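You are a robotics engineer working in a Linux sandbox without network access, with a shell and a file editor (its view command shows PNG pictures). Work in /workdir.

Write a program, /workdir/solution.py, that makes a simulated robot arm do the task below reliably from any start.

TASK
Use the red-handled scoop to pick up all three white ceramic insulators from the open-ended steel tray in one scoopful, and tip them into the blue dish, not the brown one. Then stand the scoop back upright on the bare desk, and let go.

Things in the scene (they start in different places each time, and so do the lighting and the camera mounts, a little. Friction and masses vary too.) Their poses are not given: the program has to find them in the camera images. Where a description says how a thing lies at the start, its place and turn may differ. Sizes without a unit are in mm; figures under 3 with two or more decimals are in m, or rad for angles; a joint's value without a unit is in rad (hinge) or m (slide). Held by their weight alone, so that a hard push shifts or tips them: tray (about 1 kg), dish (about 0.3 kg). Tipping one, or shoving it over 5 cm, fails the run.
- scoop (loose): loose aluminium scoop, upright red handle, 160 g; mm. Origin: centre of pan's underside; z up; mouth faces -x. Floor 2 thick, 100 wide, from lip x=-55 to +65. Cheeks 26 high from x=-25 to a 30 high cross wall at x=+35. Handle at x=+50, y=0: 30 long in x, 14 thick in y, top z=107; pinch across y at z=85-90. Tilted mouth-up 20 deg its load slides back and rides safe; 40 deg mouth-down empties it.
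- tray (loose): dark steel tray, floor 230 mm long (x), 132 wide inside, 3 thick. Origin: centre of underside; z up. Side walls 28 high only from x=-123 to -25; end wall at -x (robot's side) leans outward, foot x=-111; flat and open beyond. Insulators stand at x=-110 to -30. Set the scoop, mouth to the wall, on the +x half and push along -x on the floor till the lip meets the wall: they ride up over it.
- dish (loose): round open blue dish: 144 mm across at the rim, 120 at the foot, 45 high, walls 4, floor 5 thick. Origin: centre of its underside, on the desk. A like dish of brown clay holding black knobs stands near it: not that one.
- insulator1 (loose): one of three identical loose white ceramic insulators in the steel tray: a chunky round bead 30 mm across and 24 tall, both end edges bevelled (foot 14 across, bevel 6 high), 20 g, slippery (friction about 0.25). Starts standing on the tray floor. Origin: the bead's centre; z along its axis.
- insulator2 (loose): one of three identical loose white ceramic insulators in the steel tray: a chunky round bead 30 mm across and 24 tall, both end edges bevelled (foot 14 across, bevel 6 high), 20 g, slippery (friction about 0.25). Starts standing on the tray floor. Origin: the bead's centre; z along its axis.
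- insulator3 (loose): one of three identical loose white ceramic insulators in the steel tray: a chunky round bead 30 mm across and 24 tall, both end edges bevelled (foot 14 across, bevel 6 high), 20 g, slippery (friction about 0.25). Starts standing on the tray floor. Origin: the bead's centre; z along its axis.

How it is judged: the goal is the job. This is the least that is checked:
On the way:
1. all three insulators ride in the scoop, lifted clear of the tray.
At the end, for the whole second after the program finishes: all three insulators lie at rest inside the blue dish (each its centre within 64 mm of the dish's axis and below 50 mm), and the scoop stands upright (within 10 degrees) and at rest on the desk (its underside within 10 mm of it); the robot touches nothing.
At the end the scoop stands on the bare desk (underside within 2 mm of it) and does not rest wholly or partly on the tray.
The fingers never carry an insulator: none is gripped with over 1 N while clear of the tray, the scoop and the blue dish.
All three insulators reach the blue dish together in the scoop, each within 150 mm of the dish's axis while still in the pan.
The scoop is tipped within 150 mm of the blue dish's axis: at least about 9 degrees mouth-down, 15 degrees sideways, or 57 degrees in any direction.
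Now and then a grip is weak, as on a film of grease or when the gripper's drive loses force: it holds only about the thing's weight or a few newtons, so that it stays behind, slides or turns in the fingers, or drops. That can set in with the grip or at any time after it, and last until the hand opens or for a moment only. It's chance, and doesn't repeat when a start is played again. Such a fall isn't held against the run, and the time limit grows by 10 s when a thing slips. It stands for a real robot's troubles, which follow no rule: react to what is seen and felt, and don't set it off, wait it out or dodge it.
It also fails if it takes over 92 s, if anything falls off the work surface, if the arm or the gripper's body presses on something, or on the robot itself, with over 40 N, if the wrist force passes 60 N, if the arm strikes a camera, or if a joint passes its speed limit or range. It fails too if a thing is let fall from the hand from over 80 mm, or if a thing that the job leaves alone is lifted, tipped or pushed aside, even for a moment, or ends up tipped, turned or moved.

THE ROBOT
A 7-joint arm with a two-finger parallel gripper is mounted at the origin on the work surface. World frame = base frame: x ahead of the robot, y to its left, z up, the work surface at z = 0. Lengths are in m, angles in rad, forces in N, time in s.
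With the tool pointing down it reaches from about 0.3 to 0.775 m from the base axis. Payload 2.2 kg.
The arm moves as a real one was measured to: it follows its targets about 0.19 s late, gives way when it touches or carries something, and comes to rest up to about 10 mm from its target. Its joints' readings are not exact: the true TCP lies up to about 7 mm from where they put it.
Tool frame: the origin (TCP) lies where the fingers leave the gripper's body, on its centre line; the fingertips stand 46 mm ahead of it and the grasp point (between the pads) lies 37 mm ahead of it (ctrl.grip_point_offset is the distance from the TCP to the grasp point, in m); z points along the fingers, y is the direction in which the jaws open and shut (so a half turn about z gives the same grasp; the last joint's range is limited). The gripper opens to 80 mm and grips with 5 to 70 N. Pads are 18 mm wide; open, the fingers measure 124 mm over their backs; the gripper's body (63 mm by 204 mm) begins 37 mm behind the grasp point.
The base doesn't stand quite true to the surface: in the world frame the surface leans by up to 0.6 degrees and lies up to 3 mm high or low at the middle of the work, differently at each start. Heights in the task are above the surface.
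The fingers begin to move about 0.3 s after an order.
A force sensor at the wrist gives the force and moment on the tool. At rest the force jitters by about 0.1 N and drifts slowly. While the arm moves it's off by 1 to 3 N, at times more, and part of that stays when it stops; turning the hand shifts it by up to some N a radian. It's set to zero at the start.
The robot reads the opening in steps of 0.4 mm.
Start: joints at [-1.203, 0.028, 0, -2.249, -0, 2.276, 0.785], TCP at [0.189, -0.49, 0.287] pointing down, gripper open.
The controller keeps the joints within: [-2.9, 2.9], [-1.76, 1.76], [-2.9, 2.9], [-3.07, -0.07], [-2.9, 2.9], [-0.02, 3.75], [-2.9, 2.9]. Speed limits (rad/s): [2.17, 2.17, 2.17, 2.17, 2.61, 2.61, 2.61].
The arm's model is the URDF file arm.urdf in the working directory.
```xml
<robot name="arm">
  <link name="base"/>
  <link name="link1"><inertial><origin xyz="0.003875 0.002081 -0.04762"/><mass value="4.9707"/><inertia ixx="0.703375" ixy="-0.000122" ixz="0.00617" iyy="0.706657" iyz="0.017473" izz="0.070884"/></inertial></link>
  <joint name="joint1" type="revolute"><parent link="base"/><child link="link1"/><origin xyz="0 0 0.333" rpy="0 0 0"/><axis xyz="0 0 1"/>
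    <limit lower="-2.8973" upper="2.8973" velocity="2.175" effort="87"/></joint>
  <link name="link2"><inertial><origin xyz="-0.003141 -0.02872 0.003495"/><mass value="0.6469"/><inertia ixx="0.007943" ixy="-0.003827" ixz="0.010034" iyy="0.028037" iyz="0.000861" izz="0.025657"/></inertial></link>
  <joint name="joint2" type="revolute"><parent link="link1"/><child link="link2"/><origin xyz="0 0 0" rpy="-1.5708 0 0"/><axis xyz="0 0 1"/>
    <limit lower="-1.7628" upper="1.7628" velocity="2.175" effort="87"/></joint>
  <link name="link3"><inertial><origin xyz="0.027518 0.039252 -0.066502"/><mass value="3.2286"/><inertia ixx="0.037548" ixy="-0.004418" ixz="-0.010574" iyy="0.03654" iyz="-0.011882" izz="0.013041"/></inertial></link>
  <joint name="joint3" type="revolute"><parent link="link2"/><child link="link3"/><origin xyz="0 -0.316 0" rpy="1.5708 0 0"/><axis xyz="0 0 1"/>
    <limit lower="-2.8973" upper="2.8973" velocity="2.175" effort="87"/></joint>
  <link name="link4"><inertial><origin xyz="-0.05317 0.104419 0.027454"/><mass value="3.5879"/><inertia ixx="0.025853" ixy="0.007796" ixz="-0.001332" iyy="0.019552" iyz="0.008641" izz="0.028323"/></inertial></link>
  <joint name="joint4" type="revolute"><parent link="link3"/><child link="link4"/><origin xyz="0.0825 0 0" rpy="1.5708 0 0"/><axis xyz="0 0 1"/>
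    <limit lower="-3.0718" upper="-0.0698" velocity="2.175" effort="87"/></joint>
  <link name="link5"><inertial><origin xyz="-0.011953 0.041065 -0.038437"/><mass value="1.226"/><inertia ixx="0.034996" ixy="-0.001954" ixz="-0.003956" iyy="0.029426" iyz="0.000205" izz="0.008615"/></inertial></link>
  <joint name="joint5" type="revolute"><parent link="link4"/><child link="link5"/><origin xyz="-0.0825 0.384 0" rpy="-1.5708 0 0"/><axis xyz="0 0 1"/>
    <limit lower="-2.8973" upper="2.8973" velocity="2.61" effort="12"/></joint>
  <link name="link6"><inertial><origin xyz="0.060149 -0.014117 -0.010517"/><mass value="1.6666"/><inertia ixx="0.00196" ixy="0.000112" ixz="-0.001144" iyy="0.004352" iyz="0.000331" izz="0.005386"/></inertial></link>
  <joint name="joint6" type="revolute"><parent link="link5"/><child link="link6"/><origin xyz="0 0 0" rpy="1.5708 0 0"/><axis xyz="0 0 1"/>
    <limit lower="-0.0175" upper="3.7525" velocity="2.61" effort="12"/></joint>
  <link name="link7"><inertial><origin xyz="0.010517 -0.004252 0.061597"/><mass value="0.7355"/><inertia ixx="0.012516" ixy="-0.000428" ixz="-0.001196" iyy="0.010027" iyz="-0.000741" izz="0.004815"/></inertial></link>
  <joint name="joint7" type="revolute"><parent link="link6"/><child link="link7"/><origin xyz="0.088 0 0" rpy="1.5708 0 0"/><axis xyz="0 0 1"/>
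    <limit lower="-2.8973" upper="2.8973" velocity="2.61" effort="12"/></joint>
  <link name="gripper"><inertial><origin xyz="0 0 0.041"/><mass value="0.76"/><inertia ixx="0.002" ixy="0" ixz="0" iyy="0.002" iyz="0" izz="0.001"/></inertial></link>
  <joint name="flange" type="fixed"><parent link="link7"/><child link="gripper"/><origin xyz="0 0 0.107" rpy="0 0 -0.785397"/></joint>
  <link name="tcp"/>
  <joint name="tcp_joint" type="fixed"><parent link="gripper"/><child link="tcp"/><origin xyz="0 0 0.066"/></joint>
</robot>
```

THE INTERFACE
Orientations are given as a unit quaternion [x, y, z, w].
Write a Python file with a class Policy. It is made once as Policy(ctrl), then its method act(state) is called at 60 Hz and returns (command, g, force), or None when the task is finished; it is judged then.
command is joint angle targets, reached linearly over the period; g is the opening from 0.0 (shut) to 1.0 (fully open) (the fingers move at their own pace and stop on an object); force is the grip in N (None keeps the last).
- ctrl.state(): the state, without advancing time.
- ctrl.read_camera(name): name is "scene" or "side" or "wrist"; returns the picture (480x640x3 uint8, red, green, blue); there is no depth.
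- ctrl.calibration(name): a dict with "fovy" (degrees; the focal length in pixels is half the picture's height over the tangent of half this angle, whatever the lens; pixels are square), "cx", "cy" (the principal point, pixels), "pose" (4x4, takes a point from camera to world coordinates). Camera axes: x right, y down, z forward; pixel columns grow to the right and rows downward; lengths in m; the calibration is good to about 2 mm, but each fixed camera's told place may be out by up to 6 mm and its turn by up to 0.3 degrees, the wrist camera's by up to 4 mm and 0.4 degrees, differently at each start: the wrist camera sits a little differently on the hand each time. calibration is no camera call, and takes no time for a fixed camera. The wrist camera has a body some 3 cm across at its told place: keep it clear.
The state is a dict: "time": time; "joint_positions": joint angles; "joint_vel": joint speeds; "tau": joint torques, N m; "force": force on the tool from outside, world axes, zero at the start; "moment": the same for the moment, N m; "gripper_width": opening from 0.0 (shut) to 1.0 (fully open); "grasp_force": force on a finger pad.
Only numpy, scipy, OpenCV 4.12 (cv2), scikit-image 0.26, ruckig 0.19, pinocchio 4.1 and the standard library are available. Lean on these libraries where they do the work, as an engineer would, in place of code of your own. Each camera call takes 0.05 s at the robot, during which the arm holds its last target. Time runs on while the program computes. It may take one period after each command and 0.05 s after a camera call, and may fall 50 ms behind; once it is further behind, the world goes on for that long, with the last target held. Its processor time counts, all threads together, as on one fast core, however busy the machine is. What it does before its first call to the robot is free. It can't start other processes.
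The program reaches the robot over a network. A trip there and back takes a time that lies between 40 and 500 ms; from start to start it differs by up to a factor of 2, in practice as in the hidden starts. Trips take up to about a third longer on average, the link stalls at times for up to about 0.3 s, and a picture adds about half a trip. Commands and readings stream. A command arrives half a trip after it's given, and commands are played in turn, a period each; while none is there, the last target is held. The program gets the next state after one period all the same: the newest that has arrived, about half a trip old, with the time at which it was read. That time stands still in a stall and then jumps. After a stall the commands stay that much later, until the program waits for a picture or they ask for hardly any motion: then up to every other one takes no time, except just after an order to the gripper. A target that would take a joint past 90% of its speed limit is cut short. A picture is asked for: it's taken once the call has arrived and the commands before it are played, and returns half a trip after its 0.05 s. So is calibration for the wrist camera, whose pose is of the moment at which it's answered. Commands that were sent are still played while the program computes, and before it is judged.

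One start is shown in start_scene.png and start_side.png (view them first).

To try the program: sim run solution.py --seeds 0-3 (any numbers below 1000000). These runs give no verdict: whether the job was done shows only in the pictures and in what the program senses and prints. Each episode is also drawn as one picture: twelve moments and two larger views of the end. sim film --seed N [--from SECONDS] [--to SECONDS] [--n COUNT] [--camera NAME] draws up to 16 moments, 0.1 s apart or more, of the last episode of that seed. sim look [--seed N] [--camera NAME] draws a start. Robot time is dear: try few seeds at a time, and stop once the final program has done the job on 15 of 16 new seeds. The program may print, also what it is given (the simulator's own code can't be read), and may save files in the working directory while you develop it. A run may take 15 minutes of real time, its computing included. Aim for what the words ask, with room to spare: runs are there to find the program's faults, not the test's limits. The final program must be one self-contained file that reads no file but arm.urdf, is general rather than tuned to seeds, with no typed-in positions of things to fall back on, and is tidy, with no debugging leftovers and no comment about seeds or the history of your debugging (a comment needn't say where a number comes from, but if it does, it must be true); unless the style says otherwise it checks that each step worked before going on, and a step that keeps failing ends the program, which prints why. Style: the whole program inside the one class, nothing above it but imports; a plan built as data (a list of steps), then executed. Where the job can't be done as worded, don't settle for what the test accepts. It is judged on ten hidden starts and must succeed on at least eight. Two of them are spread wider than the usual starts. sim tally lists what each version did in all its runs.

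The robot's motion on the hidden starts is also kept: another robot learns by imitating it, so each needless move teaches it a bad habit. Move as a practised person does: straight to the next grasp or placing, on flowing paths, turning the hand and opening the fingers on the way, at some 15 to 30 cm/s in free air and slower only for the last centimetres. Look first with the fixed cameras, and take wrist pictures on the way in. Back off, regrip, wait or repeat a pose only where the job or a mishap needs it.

View /workdir/start_scene.png

View /workdir/start_side.png

```bash
cd /workdir; ls -la; sim --help; nproc; python -V
```

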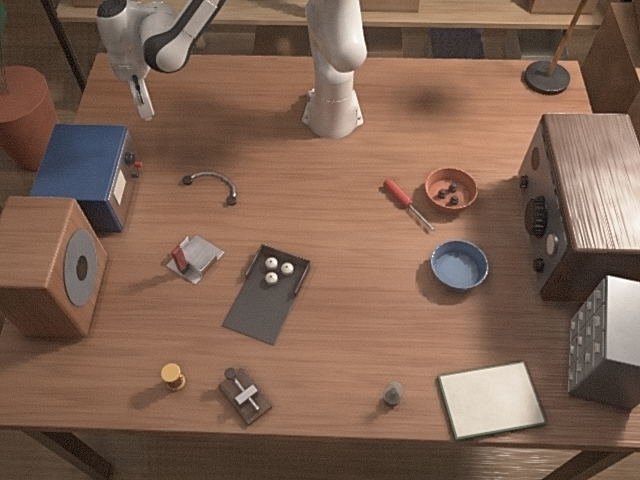

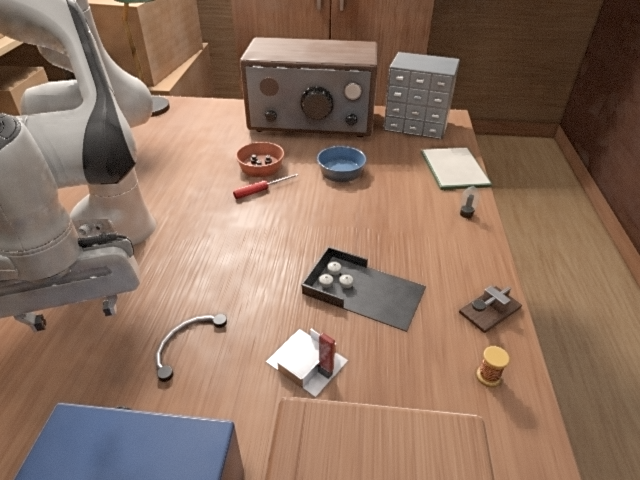

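```text
total 900
drwxr-xr-x  3 agent agent   4096 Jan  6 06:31 .
drwxr-xr-x 23 root  root    4096 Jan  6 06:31 ..
-rw-r--r--  1 agent agent   3570 Jan  1  1970 arm.urdf
drwxr-xr-x  2 agent agent   4096 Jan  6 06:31 pics
-rw-r--r--  1 agent agent 475655 Jan  1  1970 start_scene.png
-rw-r--r--  1 agent agent 422719 Jan  1  1970 start_side.png
usage: sim [-h] {run,look,film,tally} ...

positional arguments:
  {run,look,film,tally}

options:
  -h, --help            show this help message and exit
4
Python 3.13.15
```

```bash
cd /workdir; for c in run look film tally; do sim $c --help; done; ls pics; for s in 1 2 3; do sim look --seed $s; done; ls pics
```

```text
usage: sim run [-h] [--seeds SEEDS] [--film] program

positional arguments:
  program

options:
  -h, --help     show this help message and exit
  --seeds SEEDS
  --film
usage: sim look [-h] [--seed SEED] [--camera CAMERA]

options:
  -h, --help       show this help message and exit
  --seed SEED
  --camera CAMERA
usage: sim film [-h] [--seed SEED] [--from START] [--to STOP] [--n N]
                [--camera CAMERA]

options:
  -h, --help       show this help message and exit
  --seed SEED
  --from START
  --to STOP
  --n N
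  --camera CAMERA
usage: sim tally [-h] [program]

positional arguments:
  program

options:
  -h, --help  show this help message and exit
picture: /workdir/pics/look_1.png
picture: /workdir/pics/look_2.png
picture: /workdir/pics/look_3.png
look_1.png
look_2.png
look_3.png
```

View /workdir/pics/look_1.png

View /workdir/pics/look_2.png

View /workdir/pics/look_3.png

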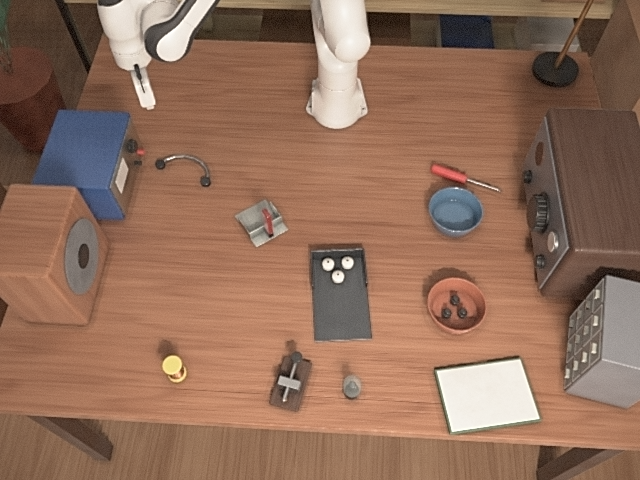

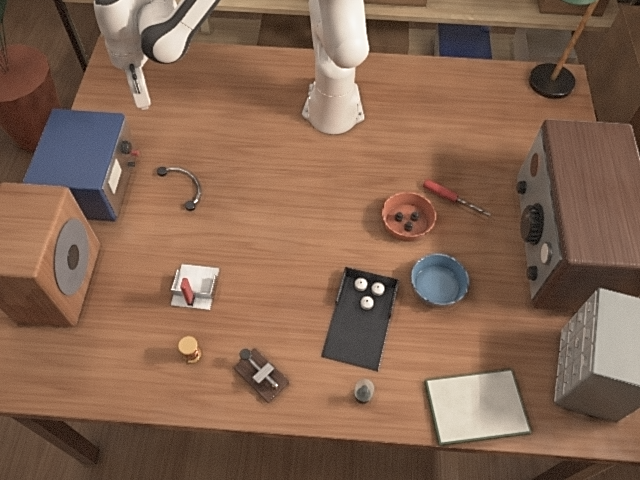

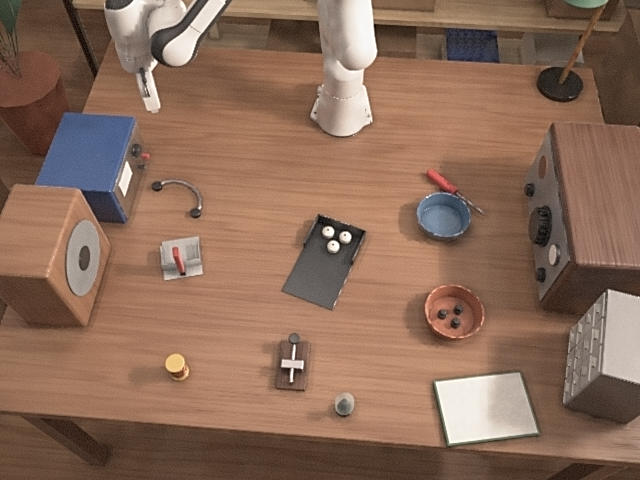

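```bash
cd /workdir; mkdir -p dev data; cat > dev/grab.py <<'E'
import numpy as np, pickle, os, time
class Policy:
    def __init__(s, ctrl):
        s.c=ctrl
    def act(s, st):
        d={'st':st}
        for n in ('scene','side','wrist'):
            d[n]=s.c.read_camera(n); d[n+'_cal']=s.c.calibration(n)
            print(n, s.c.state()['time'])
        k=len(os.listdir('/workdir/data'))
        pickle.dump(d,open('/workdir/data/g%03d.pkl'%k,'wb'))
        if k==0:
            print(st, [ (n,d[n+'_cal']) for n in ('scene','side','wrist')], dir(s.c), s.c.grip_point_offset)
        return None
E
time sim run dev/grab.py --seeds 0-0; ls data pics
```

```text
seed 0: ran (2.18 s)
  peaks (forces smoothed over 0.04 s; joint_speed as a share of its limit): {'wrist_N': 0.06, 'joint_speed': 0.0}
  printed:
    scene 0.175
    side 0.4167
    wrist 0.8
    {'time': 0.0, 'joint_positions': array([-1.20306381e+00,  2.63622599e-02,  1.33962530e-04, -2.24815592e+00,
           -1.07801364e-07,  2.27648389e+00,  7.85405836e-01]), 'joint_vel': array([-7.94112602e-04,  9.97113316e-05, -6.12651237e-04,  3.36143006e-04,
            3.45856664e-04,  1.26184066e-03, -1.89775696e-05]), 'tau': array([-1.22881142e-01, -2.86800491e+01, -7.41771085e-03,  2.07008322e+01,
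            4.72000550e-01,  2.22699650e+00, -1.09255018e-02]), 'force': array([0., 0., 0.]), 'moment': array([-0.00168512, -0.00109   , -0.00253469]), 'grasp_force': 0.0, 'gripper_width': 1.0017391304347827} [('scene', {'fovy': 43.13876402035889, 'cx': 315.6954394251944, 'cy': 246.24489097895756, 'pose': array([[-5.36726083e-02,  8.47467910e-01, -5.28126303e-01,
             1.31366114e+00],
           [ 9.98489238e-01,  5.17814281e-02, -1.83827676e-02,
             1.14168540e-03],
           [ 1.17683286e-02, -5.28315081e-01, -8.48966832e-01,
             1.38228445e+00],
           [ 0.00000000e+00,  0.00000000e+00,  0.00000000e+00,
             1.00000000e+00]])}), ('side', {'fovy': 53.01512979219606, 'cx': 314.4184352400187, 'cy': 233.41637262117973, 'pose': array([[ 0.9949009 ,  0.05596657, -0.08390438,  0.58581384],
           [ 0.10024513, -0.64025018,  0.76159742, -0.90756093],
           [-0.0110958 , -0.76612496, -0.64259585,  0.78721181],
           [ 0.        ,  0.        ,  0.        ,  1.        ]])}), ('wrist', {'fovy': 58.678411839625916, 'cx': 324.50278702030283, 'cy': 238.57685451138178, 'pose': array([[-0.93300626, -0.34214506, -0.11151713,  0.23349366],
           [-0.35985627,  0.88563207,  0.29352904, -0.54719042],
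           [-0.00166637,  0.31399457, -0.94942331,  0.33505522],
           [ 0.        ,  0.        ,  0.        ,  1.        ]])})] ['PlanningError', '__class__', '__delattr__', '__dict__', '__dir__', '__doc__', '__eq__', '__format__', '__ge__', '__getattribute__', '__getstate__', '__gt__', '__hash__', '__init__', '__init_subclass__', '__le__', '__lt__', '__module__', '__ne__', '__new__', '__reduce__', '__reduce_ex__', '__repr__', '__setattr__', '__sizeof__', '__str__', '__subclasshook__', '__weakref__', 'calibration', 'grip_point_offset', 'read_camera', 'state'] 0.0374
1 run
data:
g000.pkl

pics:
look_1.png
look_2.png
look_3.png

real	0m13.763s
user	0m0.052s
sys	0m0.028s
```

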